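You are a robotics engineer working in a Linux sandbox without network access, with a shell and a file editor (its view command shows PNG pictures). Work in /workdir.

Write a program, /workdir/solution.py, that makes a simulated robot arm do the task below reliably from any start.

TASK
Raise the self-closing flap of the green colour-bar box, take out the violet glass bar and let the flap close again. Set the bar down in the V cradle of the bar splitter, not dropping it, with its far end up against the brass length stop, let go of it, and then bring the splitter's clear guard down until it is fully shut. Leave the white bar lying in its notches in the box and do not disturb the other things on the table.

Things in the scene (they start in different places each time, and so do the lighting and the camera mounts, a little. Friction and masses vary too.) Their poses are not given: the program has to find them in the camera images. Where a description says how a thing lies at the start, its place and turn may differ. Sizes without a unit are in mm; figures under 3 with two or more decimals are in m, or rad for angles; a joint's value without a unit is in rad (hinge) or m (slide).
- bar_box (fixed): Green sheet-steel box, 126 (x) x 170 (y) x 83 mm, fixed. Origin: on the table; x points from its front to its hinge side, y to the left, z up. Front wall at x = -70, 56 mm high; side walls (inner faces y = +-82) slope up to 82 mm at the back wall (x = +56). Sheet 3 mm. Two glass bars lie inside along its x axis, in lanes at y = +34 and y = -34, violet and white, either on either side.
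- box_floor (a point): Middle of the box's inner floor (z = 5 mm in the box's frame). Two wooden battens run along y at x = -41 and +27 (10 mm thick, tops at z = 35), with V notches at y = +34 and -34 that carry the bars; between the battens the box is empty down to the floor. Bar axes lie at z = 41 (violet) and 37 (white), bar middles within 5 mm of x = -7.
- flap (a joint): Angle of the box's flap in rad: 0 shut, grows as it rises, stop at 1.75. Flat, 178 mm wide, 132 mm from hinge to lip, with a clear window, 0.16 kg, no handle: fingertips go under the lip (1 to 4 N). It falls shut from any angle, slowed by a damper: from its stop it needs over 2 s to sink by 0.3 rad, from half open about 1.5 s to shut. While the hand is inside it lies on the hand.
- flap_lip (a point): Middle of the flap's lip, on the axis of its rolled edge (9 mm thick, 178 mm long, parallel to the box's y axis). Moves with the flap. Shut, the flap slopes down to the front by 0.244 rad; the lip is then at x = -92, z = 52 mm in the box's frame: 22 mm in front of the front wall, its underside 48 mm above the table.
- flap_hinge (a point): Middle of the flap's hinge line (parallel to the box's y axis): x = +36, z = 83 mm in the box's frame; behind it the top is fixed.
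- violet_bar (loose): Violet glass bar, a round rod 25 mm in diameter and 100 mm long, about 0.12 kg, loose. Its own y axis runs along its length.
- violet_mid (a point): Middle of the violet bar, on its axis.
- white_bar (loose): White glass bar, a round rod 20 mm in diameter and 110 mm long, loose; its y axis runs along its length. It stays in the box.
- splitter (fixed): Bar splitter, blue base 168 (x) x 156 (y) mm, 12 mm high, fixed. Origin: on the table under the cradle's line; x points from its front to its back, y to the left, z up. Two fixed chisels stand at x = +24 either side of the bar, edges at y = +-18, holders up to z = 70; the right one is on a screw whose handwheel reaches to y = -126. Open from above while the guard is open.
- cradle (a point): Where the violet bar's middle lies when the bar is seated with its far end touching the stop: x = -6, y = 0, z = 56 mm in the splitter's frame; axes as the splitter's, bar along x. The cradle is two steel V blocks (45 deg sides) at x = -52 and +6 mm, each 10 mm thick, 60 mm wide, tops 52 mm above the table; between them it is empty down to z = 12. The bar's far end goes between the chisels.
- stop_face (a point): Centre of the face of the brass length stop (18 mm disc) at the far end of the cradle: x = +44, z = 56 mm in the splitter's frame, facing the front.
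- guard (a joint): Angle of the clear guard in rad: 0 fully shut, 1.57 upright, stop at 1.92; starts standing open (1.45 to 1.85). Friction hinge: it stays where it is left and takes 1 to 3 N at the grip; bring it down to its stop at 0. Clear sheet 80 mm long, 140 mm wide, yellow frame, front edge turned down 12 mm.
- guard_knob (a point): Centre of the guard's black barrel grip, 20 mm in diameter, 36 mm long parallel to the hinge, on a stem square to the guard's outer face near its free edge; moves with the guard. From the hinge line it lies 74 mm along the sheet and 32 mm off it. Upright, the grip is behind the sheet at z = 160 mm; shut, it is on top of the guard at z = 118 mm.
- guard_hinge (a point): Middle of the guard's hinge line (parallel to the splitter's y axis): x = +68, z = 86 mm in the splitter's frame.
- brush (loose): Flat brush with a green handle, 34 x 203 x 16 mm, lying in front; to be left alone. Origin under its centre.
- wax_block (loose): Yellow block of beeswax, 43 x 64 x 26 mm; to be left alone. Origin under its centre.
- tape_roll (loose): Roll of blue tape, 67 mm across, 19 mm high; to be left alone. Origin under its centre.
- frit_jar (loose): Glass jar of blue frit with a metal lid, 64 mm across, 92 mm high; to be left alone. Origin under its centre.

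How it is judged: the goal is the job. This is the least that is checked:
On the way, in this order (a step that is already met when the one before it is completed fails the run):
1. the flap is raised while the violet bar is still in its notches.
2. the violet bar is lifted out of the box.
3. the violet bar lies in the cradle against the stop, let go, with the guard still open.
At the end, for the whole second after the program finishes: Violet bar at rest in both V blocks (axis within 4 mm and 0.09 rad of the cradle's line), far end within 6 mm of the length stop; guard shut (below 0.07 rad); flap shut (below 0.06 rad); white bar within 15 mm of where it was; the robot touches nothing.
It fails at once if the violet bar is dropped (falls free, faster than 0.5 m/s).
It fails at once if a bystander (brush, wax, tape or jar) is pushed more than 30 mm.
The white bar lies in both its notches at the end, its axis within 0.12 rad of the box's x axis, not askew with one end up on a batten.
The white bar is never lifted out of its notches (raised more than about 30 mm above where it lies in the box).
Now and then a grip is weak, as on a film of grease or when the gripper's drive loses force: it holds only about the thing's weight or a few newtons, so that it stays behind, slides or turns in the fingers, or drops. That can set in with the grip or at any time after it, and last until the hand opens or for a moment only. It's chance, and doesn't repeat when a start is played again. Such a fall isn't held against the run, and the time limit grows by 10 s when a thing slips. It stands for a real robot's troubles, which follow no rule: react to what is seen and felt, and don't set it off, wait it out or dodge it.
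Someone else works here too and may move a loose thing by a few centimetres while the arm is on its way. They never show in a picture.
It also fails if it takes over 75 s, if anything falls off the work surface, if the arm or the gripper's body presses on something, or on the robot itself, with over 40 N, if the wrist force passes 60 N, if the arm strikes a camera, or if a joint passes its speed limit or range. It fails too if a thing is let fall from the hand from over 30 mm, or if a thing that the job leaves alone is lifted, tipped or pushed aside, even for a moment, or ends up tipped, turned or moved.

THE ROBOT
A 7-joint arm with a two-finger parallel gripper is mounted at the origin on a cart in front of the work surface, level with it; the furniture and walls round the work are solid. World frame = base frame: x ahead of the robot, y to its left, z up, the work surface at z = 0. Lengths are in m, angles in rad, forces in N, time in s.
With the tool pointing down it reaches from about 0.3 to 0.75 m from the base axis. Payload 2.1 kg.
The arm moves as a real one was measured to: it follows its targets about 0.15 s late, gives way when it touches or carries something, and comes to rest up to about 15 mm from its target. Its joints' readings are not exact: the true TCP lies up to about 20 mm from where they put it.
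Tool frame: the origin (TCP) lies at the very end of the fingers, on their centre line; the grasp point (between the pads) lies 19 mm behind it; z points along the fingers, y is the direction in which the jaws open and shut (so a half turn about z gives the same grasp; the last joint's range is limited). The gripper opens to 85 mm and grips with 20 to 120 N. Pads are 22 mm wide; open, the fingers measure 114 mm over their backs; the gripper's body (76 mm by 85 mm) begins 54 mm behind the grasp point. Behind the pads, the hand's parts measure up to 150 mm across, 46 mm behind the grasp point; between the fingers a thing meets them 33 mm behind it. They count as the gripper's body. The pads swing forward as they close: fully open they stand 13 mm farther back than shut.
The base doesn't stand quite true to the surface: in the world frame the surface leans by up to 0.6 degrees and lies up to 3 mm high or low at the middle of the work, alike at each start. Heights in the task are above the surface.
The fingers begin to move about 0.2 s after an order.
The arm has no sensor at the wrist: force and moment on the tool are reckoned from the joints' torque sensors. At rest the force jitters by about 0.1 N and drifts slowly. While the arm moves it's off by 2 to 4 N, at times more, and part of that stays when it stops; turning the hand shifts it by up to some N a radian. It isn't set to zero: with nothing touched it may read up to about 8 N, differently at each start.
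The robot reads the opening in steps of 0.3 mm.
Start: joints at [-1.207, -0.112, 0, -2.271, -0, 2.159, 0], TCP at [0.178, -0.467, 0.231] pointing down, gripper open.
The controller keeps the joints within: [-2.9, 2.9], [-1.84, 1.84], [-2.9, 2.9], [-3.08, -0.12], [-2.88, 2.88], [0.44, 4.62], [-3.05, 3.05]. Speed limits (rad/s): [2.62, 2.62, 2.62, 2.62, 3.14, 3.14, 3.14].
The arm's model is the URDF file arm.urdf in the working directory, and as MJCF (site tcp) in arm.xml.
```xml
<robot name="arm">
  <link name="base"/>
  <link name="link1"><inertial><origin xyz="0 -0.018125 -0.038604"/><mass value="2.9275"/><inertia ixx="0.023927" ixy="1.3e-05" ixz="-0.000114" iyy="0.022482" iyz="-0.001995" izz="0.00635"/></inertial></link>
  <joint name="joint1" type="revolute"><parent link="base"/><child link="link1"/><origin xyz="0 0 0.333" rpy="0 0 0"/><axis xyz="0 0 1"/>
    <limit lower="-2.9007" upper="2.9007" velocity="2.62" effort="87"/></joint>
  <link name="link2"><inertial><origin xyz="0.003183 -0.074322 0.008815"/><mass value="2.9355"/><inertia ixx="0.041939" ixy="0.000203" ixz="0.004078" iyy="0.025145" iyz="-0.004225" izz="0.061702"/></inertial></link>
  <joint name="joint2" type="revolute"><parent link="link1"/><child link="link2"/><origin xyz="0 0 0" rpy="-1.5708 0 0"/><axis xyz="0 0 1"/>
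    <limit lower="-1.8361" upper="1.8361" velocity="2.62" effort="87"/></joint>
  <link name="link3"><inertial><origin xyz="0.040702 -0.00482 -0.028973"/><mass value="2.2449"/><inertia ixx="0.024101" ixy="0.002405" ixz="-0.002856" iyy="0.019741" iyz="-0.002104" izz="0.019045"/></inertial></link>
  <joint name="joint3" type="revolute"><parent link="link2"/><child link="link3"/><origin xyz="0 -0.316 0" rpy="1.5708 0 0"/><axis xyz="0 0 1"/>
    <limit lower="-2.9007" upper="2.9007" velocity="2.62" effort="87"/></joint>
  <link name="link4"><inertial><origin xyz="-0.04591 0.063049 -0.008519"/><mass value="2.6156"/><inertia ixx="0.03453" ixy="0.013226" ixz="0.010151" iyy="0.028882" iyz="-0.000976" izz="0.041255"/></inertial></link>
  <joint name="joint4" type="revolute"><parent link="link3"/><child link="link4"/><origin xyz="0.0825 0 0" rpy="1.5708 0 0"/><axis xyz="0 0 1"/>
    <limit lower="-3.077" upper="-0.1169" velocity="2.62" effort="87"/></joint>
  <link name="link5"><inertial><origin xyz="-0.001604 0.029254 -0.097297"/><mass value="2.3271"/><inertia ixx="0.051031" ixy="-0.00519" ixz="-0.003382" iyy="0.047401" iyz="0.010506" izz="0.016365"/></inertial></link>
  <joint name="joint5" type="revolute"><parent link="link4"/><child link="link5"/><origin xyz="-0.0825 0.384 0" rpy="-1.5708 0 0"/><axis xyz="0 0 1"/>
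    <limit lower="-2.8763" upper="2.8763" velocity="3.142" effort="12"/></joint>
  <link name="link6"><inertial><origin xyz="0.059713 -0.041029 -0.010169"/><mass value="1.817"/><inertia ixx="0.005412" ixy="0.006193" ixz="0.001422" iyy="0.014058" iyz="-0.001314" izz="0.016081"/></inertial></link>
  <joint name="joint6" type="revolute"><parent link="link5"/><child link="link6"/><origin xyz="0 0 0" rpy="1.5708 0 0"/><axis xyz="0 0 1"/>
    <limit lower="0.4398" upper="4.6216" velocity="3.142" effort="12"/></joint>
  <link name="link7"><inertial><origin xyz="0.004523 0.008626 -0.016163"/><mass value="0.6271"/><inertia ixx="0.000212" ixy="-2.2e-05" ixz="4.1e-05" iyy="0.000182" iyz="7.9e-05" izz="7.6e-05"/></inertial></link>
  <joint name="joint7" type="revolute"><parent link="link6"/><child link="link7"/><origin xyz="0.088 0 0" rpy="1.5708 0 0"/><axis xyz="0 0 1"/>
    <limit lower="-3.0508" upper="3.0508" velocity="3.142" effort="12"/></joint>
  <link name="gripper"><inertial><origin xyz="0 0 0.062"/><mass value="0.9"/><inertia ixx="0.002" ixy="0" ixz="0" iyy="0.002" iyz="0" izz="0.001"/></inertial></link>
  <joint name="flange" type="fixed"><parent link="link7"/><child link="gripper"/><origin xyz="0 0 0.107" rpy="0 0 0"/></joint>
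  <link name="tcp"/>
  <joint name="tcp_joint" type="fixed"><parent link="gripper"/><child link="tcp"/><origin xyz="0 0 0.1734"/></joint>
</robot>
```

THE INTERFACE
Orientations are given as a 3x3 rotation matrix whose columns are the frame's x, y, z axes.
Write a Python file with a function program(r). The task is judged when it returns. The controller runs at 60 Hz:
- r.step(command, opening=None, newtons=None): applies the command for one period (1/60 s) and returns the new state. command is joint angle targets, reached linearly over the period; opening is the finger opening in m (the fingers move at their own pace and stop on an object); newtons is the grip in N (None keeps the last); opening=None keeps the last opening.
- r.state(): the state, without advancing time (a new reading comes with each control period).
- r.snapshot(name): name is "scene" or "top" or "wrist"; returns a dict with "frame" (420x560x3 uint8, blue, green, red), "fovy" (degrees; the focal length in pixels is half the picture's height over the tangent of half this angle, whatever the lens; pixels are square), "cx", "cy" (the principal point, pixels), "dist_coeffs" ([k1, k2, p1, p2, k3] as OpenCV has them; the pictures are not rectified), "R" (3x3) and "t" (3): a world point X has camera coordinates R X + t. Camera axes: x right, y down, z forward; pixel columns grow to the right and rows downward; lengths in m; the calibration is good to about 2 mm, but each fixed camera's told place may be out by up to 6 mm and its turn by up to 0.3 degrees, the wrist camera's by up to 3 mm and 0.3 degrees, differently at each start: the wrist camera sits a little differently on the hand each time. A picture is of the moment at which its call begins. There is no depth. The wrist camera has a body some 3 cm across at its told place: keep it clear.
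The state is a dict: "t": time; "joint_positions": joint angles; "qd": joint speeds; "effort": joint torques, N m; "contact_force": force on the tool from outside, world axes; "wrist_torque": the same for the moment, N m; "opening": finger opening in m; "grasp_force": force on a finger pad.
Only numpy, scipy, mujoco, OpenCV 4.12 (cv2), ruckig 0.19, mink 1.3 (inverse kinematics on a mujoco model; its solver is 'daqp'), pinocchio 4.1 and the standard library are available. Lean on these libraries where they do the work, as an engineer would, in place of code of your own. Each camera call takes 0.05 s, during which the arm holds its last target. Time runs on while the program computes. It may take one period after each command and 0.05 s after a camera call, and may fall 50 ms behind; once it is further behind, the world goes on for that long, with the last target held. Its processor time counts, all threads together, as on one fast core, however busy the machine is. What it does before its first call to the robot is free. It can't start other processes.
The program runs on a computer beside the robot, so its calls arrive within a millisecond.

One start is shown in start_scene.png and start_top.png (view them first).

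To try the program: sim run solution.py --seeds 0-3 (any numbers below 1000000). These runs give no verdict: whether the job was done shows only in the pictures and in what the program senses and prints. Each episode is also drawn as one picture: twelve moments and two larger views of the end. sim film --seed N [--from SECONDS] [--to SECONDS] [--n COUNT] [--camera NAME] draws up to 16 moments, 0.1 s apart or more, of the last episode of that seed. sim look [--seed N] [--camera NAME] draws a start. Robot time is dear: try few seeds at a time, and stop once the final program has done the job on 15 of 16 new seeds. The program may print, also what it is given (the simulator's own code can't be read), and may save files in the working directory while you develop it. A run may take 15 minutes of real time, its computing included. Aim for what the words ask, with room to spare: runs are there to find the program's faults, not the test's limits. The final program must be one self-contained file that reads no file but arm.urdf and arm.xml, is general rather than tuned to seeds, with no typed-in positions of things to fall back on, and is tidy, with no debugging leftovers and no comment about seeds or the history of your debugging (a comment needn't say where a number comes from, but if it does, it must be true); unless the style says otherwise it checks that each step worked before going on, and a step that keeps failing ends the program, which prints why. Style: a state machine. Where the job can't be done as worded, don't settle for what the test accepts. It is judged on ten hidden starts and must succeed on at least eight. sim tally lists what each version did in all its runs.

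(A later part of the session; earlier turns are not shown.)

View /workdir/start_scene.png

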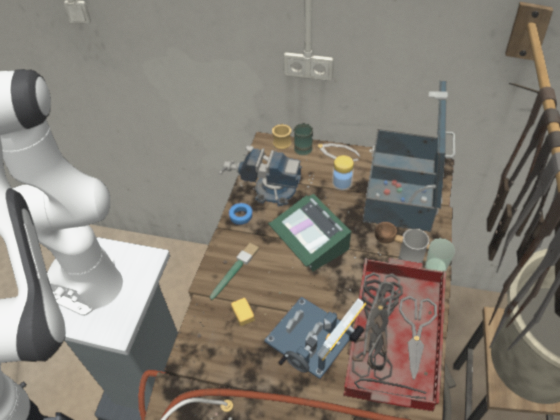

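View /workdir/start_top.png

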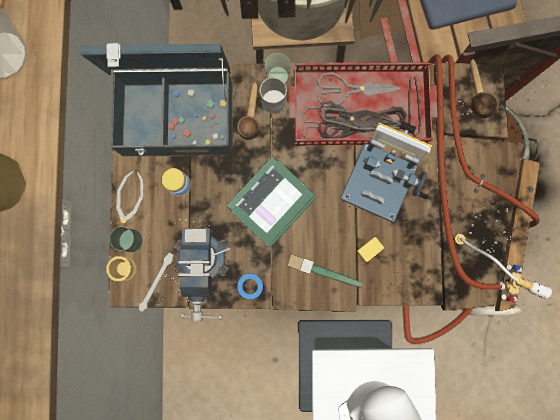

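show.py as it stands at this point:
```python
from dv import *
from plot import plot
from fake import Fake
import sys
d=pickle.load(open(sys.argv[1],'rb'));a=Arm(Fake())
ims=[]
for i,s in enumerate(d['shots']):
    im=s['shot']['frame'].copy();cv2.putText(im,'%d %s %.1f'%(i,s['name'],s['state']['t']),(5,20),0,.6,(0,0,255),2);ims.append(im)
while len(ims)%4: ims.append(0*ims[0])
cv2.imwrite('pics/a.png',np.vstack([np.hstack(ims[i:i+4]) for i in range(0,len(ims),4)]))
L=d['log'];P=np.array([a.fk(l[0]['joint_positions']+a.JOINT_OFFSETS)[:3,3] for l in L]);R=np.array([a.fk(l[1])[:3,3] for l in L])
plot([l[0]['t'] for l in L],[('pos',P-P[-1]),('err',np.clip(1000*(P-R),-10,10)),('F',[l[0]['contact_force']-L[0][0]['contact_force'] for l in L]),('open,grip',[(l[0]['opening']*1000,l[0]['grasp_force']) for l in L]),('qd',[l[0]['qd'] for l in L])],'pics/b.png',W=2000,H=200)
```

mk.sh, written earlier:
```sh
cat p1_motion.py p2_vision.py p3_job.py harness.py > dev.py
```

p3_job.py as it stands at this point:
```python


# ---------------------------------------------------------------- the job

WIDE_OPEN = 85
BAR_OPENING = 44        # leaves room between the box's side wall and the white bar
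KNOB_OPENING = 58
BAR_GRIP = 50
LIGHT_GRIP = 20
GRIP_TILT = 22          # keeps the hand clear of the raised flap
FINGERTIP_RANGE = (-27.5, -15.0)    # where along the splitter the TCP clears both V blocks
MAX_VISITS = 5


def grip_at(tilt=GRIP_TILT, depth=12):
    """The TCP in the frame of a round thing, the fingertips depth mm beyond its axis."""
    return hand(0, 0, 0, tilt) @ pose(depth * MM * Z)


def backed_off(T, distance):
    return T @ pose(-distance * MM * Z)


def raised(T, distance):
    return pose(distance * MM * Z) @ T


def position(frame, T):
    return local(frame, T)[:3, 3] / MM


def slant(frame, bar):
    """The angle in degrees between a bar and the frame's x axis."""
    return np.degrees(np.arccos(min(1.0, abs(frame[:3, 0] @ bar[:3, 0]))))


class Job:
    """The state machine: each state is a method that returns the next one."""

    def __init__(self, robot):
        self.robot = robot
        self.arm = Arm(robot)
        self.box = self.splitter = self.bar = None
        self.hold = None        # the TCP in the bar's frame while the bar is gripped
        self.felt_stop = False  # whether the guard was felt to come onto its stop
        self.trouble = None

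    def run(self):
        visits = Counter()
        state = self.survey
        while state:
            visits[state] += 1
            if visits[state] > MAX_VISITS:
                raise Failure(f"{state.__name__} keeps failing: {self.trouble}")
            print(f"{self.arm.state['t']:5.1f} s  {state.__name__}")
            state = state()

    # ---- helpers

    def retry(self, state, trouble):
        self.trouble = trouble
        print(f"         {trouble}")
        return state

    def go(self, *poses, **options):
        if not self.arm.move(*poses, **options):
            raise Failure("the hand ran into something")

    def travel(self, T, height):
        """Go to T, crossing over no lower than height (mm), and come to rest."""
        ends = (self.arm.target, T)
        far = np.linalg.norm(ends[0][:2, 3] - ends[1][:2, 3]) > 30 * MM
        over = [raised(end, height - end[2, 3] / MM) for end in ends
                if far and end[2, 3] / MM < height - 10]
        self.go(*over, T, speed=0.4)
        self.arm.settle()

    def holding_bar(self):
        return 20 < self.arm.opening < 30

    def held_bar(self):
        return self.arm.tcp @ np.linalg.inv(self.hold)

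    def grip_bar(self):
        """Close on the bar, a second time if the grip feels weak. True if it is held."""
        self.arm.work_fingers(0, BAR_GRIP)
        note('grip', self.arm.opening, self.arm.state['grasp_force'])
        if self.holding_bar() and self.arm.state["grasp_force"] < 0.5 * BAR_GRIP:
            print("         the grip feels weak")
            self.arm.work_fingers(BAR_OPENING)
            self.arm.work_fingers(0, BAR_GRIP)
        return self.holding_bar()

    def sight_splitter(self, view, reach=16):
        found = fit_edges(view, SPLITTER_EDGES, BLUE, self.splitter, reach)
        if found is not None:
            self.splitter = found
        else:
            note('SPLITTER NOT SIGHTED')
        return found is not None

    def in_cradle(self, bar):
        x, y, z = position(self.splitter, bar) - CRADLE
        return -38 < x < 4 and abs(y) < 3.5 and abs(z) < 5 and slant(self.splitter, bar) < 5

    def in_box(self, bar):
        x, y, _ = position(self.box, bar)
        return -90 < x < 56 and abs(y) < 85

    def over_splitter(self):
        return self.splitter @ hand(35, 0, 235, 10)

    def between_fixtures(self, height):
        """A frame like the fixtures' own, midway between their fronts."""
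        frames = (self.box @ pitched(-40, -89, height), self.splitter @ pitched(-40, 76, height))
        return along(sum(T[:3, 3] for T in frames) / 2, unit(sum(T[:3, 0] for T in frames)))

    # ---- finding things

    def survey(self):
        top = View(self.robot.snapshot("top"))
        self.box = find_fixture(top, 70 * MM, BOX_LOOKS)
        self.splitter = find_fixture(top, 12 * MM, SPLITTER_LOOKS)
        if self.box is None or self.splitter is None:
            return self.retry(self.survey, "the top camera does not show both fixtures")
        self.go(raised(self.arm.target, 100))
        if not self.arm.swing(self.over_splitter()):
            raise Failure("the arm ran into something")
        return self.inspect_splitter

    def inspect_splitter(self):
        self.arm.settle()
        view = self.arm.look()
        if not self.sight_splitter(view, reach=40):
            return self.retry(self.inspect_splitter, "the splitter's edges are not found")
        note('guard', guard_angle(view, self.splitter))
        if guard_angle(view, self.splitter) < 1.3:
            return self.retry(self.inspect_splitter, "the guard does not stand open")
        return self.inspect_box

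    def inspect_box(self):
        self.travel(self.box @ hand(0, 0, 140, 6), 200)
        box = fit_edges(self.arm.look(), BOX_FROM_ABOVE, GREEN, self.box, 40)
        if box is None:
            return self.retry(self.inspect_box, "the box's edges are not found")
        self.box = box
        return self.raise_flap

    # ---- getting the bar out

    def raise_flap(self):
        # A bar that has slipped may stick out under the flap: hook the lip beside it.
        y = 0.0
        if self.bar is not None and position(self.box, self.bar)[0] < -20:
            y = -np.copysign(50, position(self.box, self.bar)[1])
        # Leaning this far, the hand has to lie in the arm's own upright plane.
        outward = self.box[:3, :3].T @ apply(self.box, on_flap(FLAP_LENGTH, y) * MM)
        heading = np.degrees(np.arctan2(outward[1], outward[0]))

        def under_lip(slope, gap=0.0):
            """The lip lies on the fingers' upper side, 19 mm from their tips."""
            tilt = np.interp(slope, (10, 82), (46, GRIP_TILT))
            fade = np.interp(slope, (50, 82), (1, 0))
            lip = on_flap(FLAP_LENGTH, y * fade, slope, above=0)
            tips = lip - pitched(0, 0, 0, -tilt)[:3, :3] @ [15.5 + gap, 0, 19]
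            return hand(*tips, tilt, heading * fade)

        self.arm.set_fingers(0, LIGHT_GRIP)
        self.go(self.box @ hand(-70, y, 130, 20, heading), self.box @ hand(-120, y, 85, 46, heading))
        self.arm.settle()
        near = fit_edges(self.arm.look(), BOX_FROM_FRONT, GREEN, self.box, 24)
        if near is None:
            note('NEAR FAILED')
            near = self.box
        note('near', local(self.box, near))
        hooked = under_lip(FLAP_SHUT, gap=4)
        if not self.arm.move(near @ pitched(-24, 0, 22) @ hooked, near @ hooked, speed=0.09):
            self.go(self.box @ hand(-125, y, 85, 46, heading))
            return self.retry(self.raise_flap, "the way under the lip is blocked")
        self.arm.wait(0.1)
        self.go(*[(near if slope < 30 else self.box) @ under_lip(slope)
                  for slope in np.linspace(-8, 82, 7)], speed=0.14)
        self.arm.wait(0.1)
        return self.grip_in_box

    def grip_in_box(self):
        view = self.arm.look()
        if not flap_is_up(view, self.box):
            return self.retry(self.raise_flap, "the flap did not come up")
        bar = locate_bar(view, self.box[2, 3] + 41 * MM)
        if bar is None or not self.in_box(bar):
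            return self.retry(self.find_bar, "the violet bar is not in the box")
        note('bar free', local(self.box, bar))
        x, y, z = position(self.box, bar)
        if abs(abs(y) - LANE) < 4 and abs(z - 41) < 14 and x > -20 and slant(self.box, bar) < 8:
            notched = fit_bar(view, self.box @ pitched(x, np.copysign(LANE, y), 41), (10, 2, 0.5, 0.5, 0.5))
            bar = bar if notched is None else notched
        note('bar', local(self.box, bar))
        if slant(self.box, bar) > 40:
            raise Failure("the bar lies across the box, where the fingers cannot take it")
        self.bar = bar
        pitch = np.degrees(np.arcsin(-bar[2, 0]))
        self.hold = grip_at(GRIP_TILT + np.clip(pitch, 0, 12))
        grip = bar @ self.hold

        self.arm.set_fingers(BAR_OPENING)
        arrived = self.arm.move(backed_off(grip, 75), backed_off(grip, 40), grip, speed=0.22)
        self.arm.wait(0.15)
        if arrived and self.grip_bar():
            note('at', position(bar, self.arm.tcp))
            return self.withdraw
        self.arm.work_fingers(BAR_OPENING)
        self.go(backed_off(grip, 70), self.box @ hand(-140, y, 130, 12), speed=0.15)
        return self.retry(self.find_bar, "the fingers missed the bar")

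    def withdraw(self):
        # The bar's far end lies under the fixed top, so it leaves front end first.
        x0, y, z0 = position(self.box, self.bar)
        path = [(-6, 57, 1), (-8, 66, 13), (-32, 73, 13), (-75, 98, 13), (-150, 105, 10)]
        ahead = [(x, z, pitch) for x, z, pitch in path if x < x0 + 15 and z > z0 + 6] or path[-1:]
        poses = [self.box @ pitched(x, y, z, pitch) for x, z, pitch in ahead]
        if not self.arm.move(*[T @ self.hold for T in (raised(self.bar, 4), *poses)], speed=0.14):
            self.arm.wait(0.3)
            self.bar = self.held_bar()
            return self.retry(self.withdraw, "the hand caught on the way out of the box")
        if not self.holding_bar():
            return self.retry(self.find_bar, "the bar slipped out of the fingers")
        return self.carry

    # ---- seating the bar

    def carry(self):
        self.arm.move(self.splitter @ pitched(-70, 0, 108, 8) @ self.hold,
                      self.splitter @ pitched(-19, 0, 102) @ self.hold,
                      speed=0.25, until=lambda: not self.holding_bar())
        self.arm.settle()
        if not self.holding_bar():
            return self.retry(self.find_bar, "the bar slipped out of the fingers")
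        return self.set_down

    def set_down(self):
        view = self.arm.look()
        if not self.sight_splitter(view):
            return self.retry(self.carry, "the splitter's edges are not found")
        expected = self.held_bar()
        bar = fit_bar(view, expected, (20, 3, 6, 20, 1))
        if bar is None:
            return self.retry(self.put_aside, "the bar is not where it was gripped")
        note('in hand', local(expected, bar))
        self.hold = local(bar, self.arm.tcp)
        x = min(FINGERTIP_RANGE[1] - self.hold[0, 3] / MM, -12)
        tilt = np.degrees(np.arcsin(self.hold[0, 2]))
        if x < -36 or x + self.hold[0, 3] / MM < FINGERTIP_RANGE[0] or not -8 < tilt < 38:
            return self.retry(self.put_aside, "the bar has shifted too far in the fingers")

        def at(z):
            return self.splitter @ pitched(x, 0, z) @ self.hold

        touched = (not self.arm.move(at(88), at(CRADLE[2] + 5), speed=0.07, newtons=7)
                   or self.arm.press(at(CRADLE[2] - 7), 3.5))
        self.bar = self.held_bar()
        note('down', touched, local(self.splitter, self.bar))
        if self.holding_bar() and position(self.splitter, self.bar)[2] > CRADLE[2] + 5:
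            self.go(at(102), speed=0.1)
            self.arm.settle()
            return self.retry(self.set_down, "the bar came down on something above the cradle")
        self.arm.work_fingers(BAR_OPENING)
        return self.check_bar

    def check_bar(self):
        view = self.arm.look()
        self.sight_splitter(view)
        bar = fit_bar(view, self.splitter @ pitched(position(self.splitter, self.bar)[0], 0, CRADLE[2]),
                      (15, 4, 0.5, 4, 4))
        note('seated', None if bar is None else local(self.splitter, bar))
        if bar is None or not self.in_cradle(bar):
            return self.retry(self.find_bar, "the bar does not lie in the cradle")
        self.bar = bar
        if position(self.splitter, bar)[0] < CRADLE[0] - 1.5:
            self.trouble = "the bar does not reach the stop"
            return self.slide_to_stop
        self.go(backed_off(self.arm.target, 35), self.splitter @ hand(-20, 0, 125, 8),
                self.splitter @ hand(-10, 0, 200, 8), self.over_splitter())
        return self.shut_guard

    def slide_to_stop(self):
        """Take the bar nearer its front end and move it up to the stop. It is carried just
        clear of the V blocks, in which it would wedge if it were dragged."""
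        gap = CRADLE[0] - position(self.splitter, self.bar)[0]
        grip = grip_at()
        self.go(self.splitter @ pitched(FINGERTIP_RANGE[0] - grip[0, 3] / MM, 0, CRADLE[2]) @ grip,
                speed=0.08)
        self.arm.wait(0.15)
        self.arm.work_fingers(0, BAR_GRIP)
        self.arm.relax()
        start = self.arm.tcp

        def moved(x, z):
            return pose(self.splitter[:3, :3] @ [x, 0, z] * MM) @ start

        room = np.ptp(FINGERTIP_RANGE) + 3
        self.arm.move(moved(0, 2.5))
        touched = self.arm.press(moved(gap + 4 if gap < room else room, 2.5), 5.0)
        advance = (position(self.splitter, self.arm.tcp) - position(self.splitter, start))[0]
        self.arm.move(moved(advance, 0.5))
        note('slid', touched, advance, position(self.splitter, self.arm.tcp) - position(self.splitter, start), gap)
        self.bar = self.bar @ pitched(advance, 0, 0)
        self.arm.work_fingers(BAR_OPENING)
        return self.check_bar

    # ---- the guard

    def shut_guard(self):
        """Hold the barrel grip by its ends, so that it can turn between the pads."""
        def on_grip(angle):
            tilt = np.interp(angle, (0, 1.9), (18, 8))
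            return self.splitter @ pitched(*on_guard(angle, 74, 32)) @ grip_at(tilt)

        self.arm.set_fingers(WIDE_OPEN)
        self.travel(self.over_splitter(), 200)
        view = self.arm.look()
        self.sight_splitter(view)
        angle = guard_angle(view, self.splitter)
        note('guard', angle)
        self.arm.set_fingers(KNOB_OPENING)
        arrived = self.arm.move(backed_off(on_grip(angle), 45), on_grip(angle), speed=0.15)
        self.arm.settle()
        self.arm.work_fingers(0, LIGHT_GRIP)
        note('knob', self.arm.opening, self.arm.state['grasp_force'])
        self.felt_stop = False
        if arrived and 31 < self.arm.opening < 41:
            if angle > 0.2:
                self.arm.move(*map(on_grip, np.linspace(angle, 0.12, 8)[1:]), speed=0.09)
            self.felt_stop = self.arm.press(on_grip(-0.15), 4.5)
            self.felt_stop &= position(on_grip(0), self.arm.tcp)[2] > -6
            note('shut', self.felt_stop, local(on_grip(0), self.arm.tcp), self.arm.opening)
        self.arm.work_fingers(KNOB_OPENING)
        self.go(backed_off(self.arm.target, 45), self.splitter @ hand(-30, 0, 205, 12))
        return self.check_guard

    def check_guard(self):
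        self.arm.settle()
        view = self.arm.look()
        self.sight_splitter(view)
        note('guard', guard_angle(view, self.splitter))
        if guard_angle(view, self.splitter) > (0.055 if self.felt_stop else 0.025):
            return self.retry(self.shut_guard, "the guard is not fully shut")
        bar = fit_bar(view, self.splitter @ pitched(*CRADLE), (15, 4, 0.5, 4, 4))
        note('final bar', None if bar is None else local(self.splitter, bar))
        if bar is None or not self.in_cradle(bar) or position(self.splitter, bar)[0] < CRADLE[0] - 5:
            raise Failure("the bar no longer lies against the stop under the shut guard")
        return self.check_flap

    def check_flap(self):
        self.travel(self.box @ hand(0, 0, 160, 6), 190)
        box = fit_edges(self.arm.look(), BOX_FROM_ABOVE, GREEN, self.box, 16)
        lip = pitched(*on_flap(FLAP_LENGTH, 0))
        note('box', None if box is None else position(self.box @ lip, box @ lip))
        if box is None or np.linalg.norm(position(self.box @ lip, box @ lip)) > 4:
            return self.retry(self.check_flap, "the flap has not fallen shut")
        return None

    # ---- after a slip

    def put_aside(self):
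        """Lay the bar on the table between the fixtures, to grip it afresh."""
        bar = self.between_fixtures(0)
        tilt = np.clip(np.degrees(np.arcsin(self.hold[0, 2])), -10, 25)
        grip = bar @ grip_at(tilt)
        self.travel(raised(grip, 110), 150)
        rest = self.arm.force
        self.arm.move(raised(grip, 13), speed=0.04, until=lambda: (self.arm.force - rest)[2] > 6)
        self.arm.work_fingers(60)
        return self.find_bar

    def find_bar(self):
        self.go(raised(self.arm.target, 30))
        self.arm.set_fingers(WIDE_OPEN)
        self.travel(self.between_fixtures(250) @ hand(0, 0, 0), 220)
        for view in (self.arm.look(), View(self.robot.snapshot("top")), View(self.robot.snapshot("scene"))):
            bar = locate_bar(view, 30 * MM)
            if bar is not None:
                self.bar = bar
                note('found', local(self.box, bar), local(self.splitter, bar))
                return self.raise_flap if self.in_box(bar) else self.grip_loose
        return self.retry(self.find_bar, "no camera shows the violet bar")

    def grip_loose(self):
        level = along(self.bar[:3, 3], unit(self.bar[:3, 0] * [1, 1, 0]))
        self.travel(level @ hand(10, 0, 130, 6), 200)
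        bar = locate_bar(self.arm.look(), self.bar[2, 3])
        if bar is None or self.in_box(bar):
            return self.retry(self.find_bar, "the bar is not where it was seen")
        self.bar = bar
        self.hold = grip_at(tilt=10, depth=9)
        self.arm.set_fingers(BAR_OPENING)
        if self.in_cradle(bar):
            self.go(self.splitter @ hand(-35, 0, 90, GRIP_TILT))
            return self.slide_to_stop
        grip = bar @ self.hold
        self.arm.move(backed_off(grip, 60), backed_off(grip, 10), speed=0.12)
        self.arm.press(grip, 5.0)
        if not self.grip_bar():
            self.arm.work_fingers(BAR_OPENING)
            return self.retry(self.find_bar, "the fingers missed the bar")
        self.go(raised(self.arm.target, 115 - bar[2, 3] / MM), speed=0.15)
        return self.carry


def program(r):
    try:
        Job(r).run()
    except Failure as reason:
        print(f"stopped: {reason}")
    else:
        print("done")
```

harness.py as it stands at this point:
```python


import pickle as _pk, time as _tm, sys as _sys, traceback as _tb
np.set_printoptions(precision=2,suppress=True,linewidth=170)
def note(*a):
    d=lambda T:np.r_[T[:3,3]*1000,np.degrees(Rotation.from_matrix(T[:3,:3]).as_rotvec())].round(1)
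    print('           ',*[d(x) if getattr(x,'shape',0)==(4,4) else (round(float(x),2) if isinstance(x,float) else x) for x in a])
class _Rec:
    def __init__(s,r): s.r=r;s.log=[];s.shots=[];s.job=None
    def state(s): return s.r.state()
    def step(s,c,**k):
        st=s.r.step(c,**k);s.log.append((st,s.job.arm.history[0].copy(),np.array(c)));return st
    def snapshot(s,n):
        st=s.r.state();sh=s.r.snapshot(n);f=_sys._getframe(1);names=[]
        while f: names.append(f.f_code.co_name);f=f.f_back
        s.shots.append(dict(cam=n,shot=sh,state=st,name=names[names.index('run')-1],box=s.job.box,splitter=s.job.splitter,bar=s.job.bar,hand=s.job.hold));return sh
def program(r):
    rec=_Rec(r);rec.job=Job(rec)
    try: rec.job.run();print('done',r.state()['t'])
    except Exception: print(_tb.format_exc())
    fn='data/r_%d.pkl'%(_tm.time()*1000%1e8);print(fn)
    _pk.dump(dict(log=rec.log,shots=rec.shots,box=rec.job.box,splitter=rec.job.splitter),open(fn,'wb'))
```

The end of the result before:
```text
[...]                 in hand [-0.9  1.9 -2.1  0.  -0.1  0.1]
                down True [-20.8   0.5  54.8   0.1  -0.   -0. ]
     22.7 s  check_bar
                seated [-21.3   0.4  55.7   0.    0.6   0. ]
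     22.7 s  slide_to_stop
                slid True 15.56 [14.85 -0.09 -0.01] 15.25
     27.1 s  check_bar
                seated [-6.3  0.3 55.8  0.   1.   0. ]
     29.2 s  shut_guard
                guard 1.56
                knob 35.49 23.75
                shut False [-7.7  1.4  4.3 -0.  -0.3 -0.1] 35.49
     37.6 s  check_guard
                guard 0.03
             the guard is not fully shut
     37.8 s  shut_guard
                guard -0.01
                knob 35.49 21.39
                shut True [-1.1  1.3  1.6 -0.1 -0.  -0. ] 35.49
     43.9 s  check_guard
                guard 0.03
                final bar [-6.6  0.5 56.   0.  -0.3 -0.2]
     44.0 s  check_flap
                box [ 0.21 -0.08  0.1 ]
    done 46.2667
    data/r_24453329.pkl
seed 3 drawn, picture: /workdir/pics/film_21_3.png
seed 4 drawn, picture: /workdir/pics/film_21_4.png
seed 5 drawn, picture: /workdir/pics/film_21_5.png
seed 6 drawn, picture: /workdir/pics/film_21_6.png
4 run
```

```bash
cd /workdir; python3 show.py data/r_24453329.pkl; cp pics/b.png pics/b4.png;  python3 show.py data/r_24443068.pkl; python3 -c "
import cv2,numpy as np
cv2.imwrite('pics/b.png',np.vstack([cv2.imread('pics/b4.png')[200:],cv2.imread('pics/b.png')[200:]]))"
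```

View /workdir/pics/b.png

View /workdir/pics/film_21_5.png

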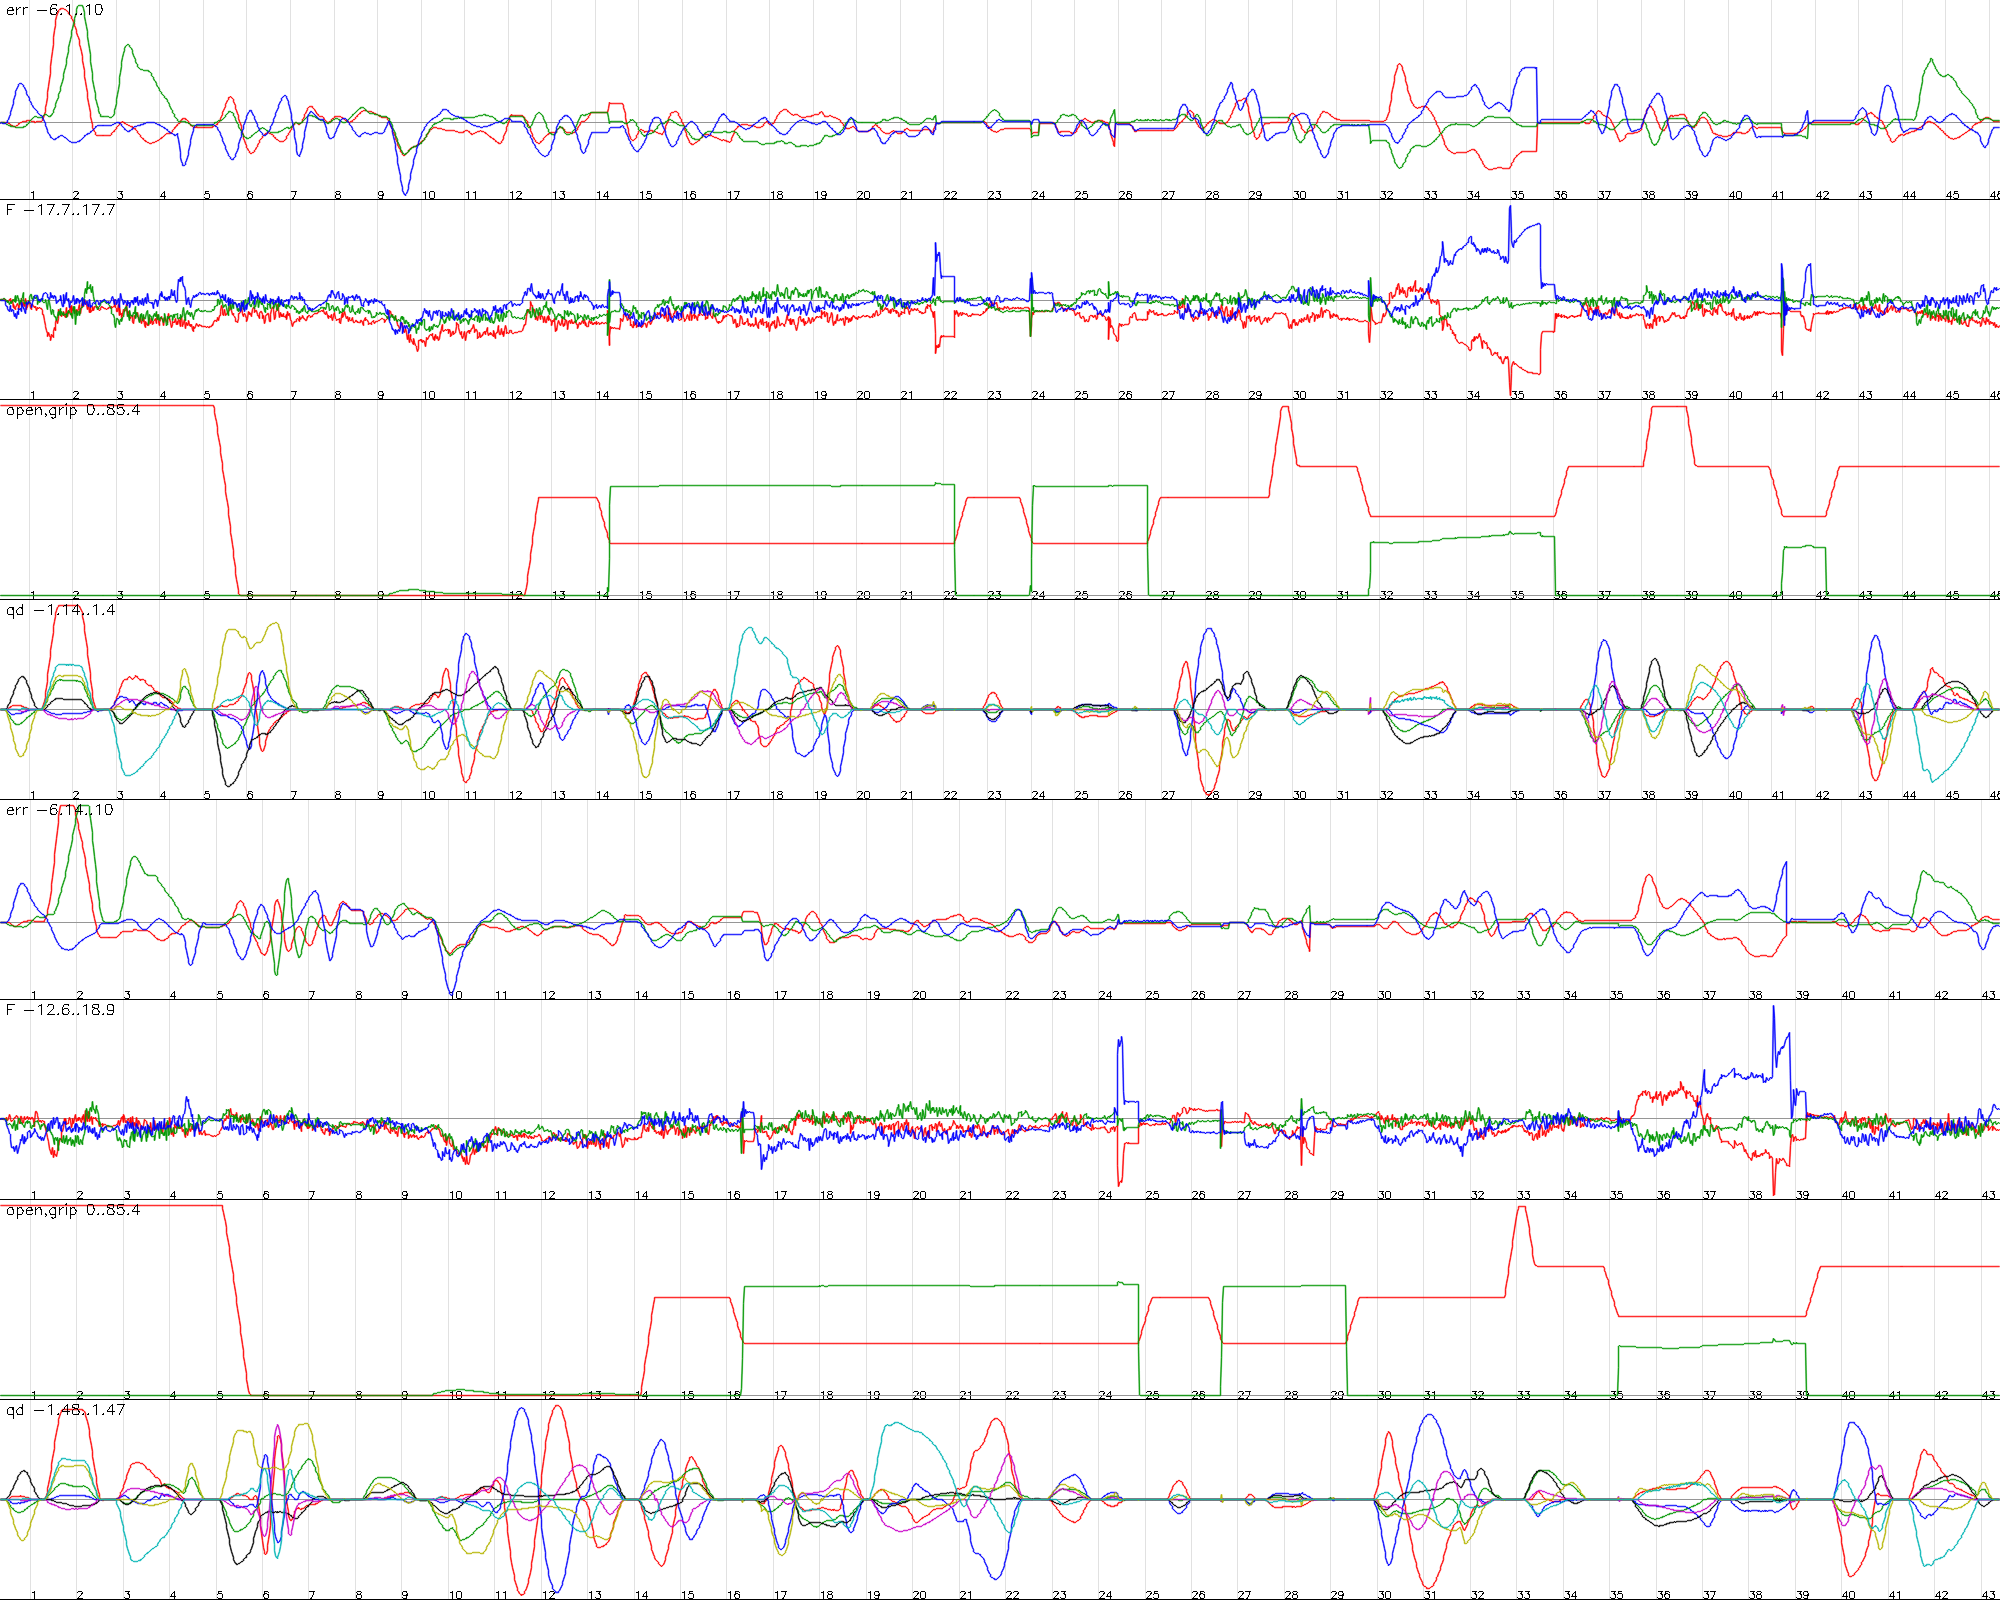

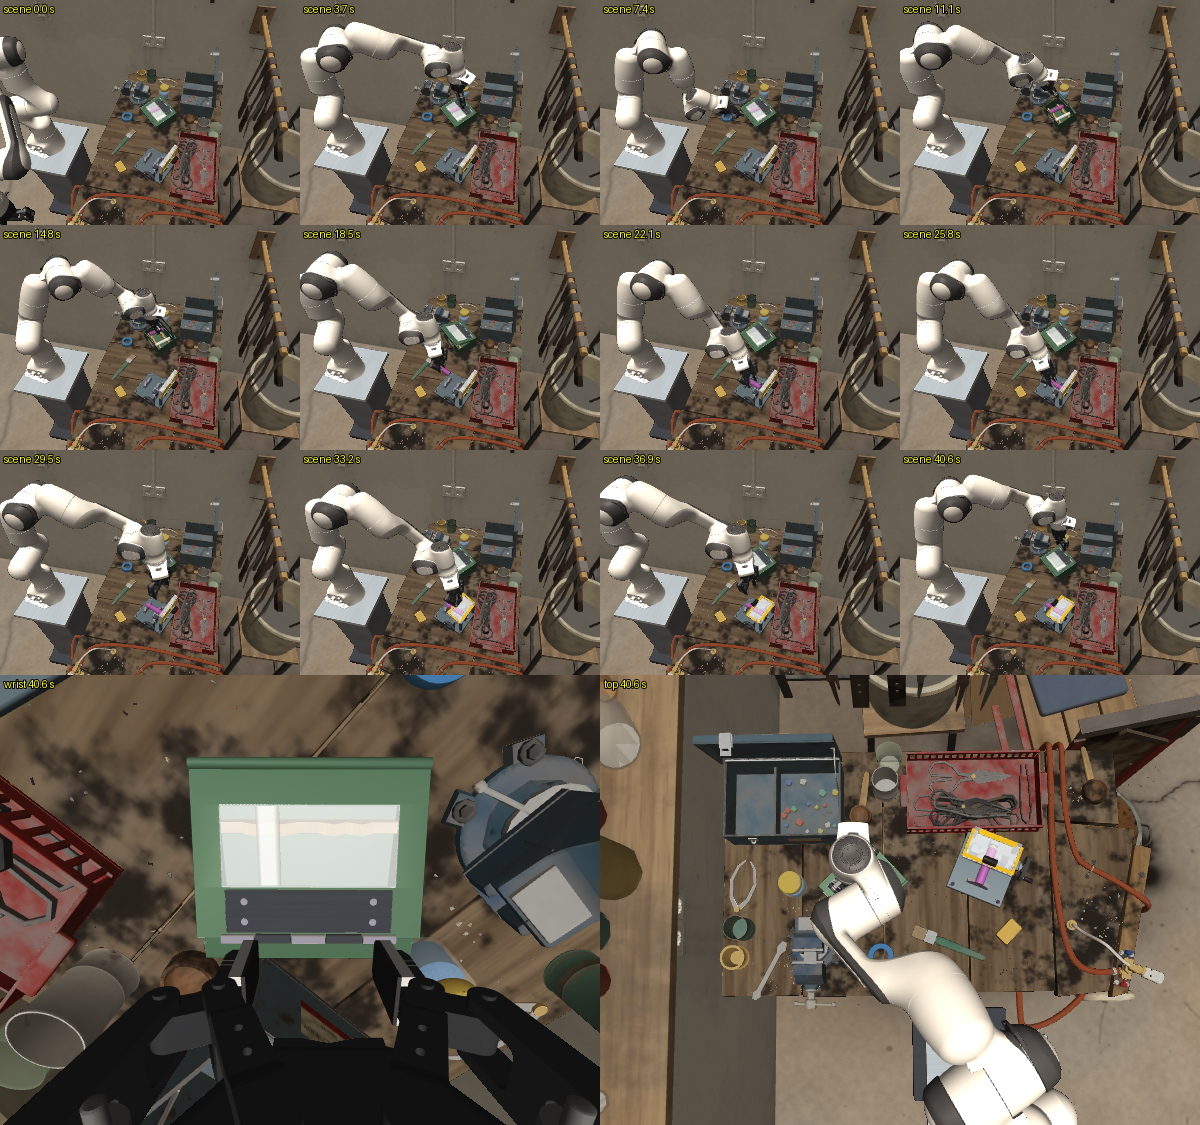

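```bash
cd /workdir; python3 - <<'E'
s=open('p3_job.py').read()
s=s.replace("""        room = np.ptp(FINGERTIP_RANGE) + 3
""","").replace("moved(gap + 4 if gap < room else room, 2.5)","moved(min(gap + 5, LONGEST_SLIDE), 2.5)")
s=s.replace("MAX_VISITS = 5","LONGEST_SLIDE = 20      # beyond this the fingers would meet the far V block\nMAX_VISITS = 5")
s=s.replace("self.arm.press(on_grip(-0.15), 4.5)","self.arm.press(on_grip(-0.25), 5.0)").replace("self.arm.tcp)[2] > -6","self.arm.tcp)[2] > -8")
s=s.replace("if guard_angle(view, self.splitter) > (0.055 if self.felt_stop else 0.025):","if not self.felt_stop or guard_angle(view, self.splitter) > 0.07:")
s=s.replace("CRADLE[0] - 1.5","CRADLE[0] - 1.3")
open('p3_job.py','w').write(s)
s=open('harness.py').read()
s=s.replace("        st=s.r.step(c,**k);","""        if FAULT and FAULT[0] in s.seen:
            dt=s.r.state()['t']-s.seen[FAULT[0]]
            if FAULT[1]<dt and s.phase==0: s.phase=1;k=dict(opening=.032);print('INJECT')
            if FAULT[2]<dt and s.phase==1: s.phase=2;k=dict(opening=0.)
        st=s.r.step(c,**k);""").replace("s.job=None","s.job=None;s.seen={};s.phase=0")
s=s.replace("def program(r):\n    rec=_Rec(r);rec.job=Job(rec)","""FAULT=None
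def program(r):
    rec=_Rec(r);rec.job=Job(rec)
    if FAULT:
        orig=getattr(rec.job,FAULT[0])
        def wrapped():
            first=FAULT[0] not in rec.seen
            rec.seen.setdefault(FAULT[0],r.state()['t'])
            return rec.job.put_aside if first and FAULT[1]>50 else orig()
        wrapped.__name__=FAULT[0];setattr(rec.job,FAULT[0],wrapped)""")
open('harness.py','w').write(s)
E
cat > inj.sh <<'E'
sh mk.sh; sed "s/^FAULT=None/FAULT=$2/" dev.py > dev_$1.py; sim run dev_$1.py --seeds $1 > out_$1.txt
E
sh inj.sh 7 "('withdraw',0,1.0)"; sh inj.sh 8 "('set_down',99,99)"; sh inj.sh 9 "('carry',0.9,1.2)";  sh inj.sh 10 "('withdraw',0.9,1.3)"; cat out_7.txt out_8.txt out_9.txt out_10.txt
```

```text
seed 7: ran (56.11 s, 0.34 s of it while the program computed)
  peaks (forces smoothed over 0.04 s; joint_speed as a share of its limit): {'wrist_N': 18.84, 'joint_speed': 0.54}
  printed:
      0.0 s  survey
      2.4 s  inspect_splitter
                guard 1.8
      2.6 s  inspect_box
      4.7 s  raise_flap
                near [-1.4  0.1  1.   0.1 -0.1 -0.1]
     11.9 s  grip_in_box
                bar free [ -3.1 -34.9  35.4  -0.   -1.6   0.1]
                bar [ -4.5 -34.3  40.9  -0.    0.   -0. ]
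                grip 23.21 48.98
                at [  5.53  -0.01 -11.91]
     14.2 s  withdraw
    INJECT
             the bar slipped out of the fingers
     16.6 s  find_bar
                found [-26.  -32.5  20.5  -0.   -6.3  -0.8] [-28.8 291.7  21.5   2.5  -6.7  54. ]
     19.3 s  raise_flap
                near [-0.9 -0.4  0.7 -0.  -0.2 -0.3]
     27.1 s  grip_in_box
                bar free [ -4.6 -34.7  36.1  -0.   -0.7   0.2]
                bar [ -5.8 -34.2  40.9  -0.    0.    0. ]
                grip 23.21 48.92
                at [  5.53  -0.08 -11.85]
     29.5 s  withdraw
     31.9 s  carry
     34.7 s  set_down
                in hand [-1.1 -0.  -1.2 -0.   0.1  0.1]
                down True [-20.9   0.3  55.3   0.1  -0.    0. ]
     37.4 s  check_bar
                seated [-20.9   0.2  55.8  -0.    0.6  -0. ]
     37.4 s  slide_to_stop
                slid True 15.14 [14.51  0.    0.26] 14.9
     41.8 s  check_bar
                seated [-6.2  0.2 55.8 -0.   0.8 -0.1]
     44.3 s  shut_guard
                guard 1.81
                knob 35.49 22.34
                shut True [-6.5 -0.4  4.   0.  -0.4 -0.2] 35.49
     52.4 s  check_guard
                guard 0.03
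                final bar [-6.3  0.4 56.   0.  -0.4 -0.2]
     52.7 s  check_flap
                box [ 0.23 -0.02  0.02]
    done 54.7417
    data/r_24612026.pkl
seed 7 drawn, picture: /workdir/pics/film_22_7.png
1 run
seed 8: ran (4.72 s, 0.18 s of it while the program computed)
  peaks (forces smoothed over 0.04 s; joint_speed as a share of its limit): {'wrist_N': 4.39, 'joint_speed': 0.53}
  printed:
      0.0 s  survey
      2.4 s  inspect_splitter
                SPLITTER NOT SIGHTED
             the splitter's edges are not found
      2.6 s  inspect_splitter
                SPLITTER NOT SIGHTED
             the splitter's edges are not found
      2.8 s  inspect_splitter
                SPLITTER NOT SIGHTED
             the splitter's edges are not found
      3.0 s  inspect_splitter
                SPLITTER NOT SIGHTED
             the splitter's edges are not found
      3.2 s  inspect_splitter
                SPLITTER NOT SIGHTED
             the splitter's edges are not found
    Traceback (most recent call last):
      File "/workdir/dev_8.py", line 1004, in program
        try: rec.job.run();print('done',r.state()['t'])
             ~~~~~~~~~~~^^
      File "/workdir/dev_8.py", line 612, in run
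        raise Failure(f"{state.__name__} keeps failing: {self.trouble}")
    program.Failure: inspect_splitter keeps failing: the splitter's edges are not found
    
    data/r_24630174.pkl
seed 8 drawn, picture: /workdir/pics/film_23_8.png
1 run
seed 9: ran (52.91 s, 0.56 s of it while the program computed)
  peaks (forces smoothed over 0.04 s; joint_speed as a share of its limit): {'wrist_N': 21.16, 'joint_speed': 0.54}
  printed:
      0.0 s  survey
      2.8 s  inspect_splitter
                guard 1.78
      2.9 s  inspect_box
      5.2 s  raise_flap
                near [-0.4 -0.  -0.3  0.1 -0.1 -0.6]
     13.1 s  grip_in_box
                bar free [-5.  34.5 37.  -0.  -0.3  0.1]
                bar [-6.  33.8 40.9  0.   0.   0. ]
                grip 23.21 49.3
                at [  5.2   -1.85 -11.51]
     15.7 s  withdraw
     18.1 s  carry
    INJECT
             the bar slipped out of the fingers
     20.0 s  find_bar
                found [-195.9   -9.7   11.9   -0.5   -1.4  -47.6] [-159.7   42.2   11.6    0.    -2.5   30. ]
     22.7 s  grip_loose
                grip 23.21 49.03
     29.5 s  carry
     31.2 s  set_down
                in hand [ 0.1  2.   1.4  0.  -0.6  0.2]
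                down True [-16.4   0.3  54.2   0.   -0.1   0. ]
     33.8 s  check_bar
                seated [-17.2   0.2  55.8   0.    1.4   0.1]
     33.8 s  slide_to_stop
                slid True 11.33 [10.7  -0.06  0.2 ] 11.19
     38.7 s  check_bar
                seated [-6.2  0.1 55.8  0.   1.   0.1]
     40.9 s  shut_guard
                guard 1.78
                knob 35.49 23.05
                shut True [-6.5  1.9  4.6  0.  -0.3 -0.1] 35.49
     49.1 s  check_guard
                guard 0.04
                final bar [-3.8  0.5 56.  -0.  -0.3  0.1]
     49.3 s  check_flap
                box [0.08 0.09 0.18]
    done 51.5333
    data/r_24724064.pkl
seed 9 drawn, picture: /workdir/pics/film_24_9.png
1 run
seed 10: ran (78.31 s, 0.26 s of it while the program computed)
  peaks (forces smoothed over 0.04 s; joint_speed as a share of its limit): {'wrist_N': 18.08, 'joint_speed': 0.54}
  printed:
      0.0 s  survey
      2.4 s  inspect_splitter
                guard 1.79
      2.5 s  inspect_box
      4.6 s  raise_flap
                near [-0.7 -0.4  2.4 -0.   0.  -0.2]
     11.2 s  grip_in_box
                bar free [ -6.7 -34.4  38.2  -0.    0.3  -0.1]
                bar [ -7.4 -34.1  40.9   0.    0.   -0. ]
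                grip 23.21 49.29
                at [  5.84   1.32 -11.94]
     13.5 s  withdraw
    INJECT
             the bar slipped out of the fingers
     15.9 s  find_bar
                found [-32.8 -26.9  24.    0.8   6.1 -12.4] [-108.7  235.5   24.2   -3.1    5.    51.4]
     18.6 s  raise_flap
                near [-0.4 -0.5  2.1  0.  -0.  -0.3]
     25.8 s  grip_in_box
                bar free [-36.8 -30.3  47.   -0.1  23.   -1.8]
                bar [-36.8 -30.3  47.   -0.1  23.   -1.8]
                grip 23.48 48.92
                at [  7.43  -2.16 -10.58]
     28.1 s  withdraw
     30.3 s  carry
     34.2 s  set_down
                in hand [ 0.8 -1.2  2.2 -0.  10.7  0.2]
             the bar has shifted too far in the fingers
     34.2 s  put_aside
     40.5 s  find_bar
                found [ -86.6 -131.6   10.7   -1.3   -4.7  -31.4] [-37.4 141.1  12.1   1.4  -4.7  32.4]
     42.8 s  grip_loose
                grip 19.93 47.82
             the fingers missed the bar
     47.6 s  find_bar
                found [ -86.4 -133.9    9.1    0.    -0.1  -31.3] [-35.2 140.3  10.5   0.   -0.   32.5]
     49.5 s  grip_loose
                grip 20.2 48.25
     54.8 s  carry
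     56.6 s  set_down
                in hand [  0.3  -1.  -13.2   0.    0.9   0. ]
                down True [-15.3   0.7  55.4   0.1  -0.1  -0. ]
     59.2 s  check_bar
                seated [-15.3   0.6  55.9   0.    1.2  -0. ]
     59.2 s  slide_to_stop
                slid False 14.07 [13.75  0.02  1.24] 9.32
     64.3 s  check_bar
                seated [-5.6  0.4 55.8 -0.   1.2  0. ]
     66.5 s  shut_guard
                guard 1.8
                knob 35.49 21.74
                shut True [-4.9 -1.9  2.1  0.2 -0.4 -0.2] 35.49
     74.6 s  check_guard
                guard 0.01
                final bar [-5.8  0.6 56.   0.  -0.2 -0.2]
     74.8 s  check_flap
                box [ 0.1  -0.01 -0.02]
    done 76.8667
    data/r_24878180.pkl
seed 10 drawn, picture: /workdir/pics/film_25_10.png
1 run
```

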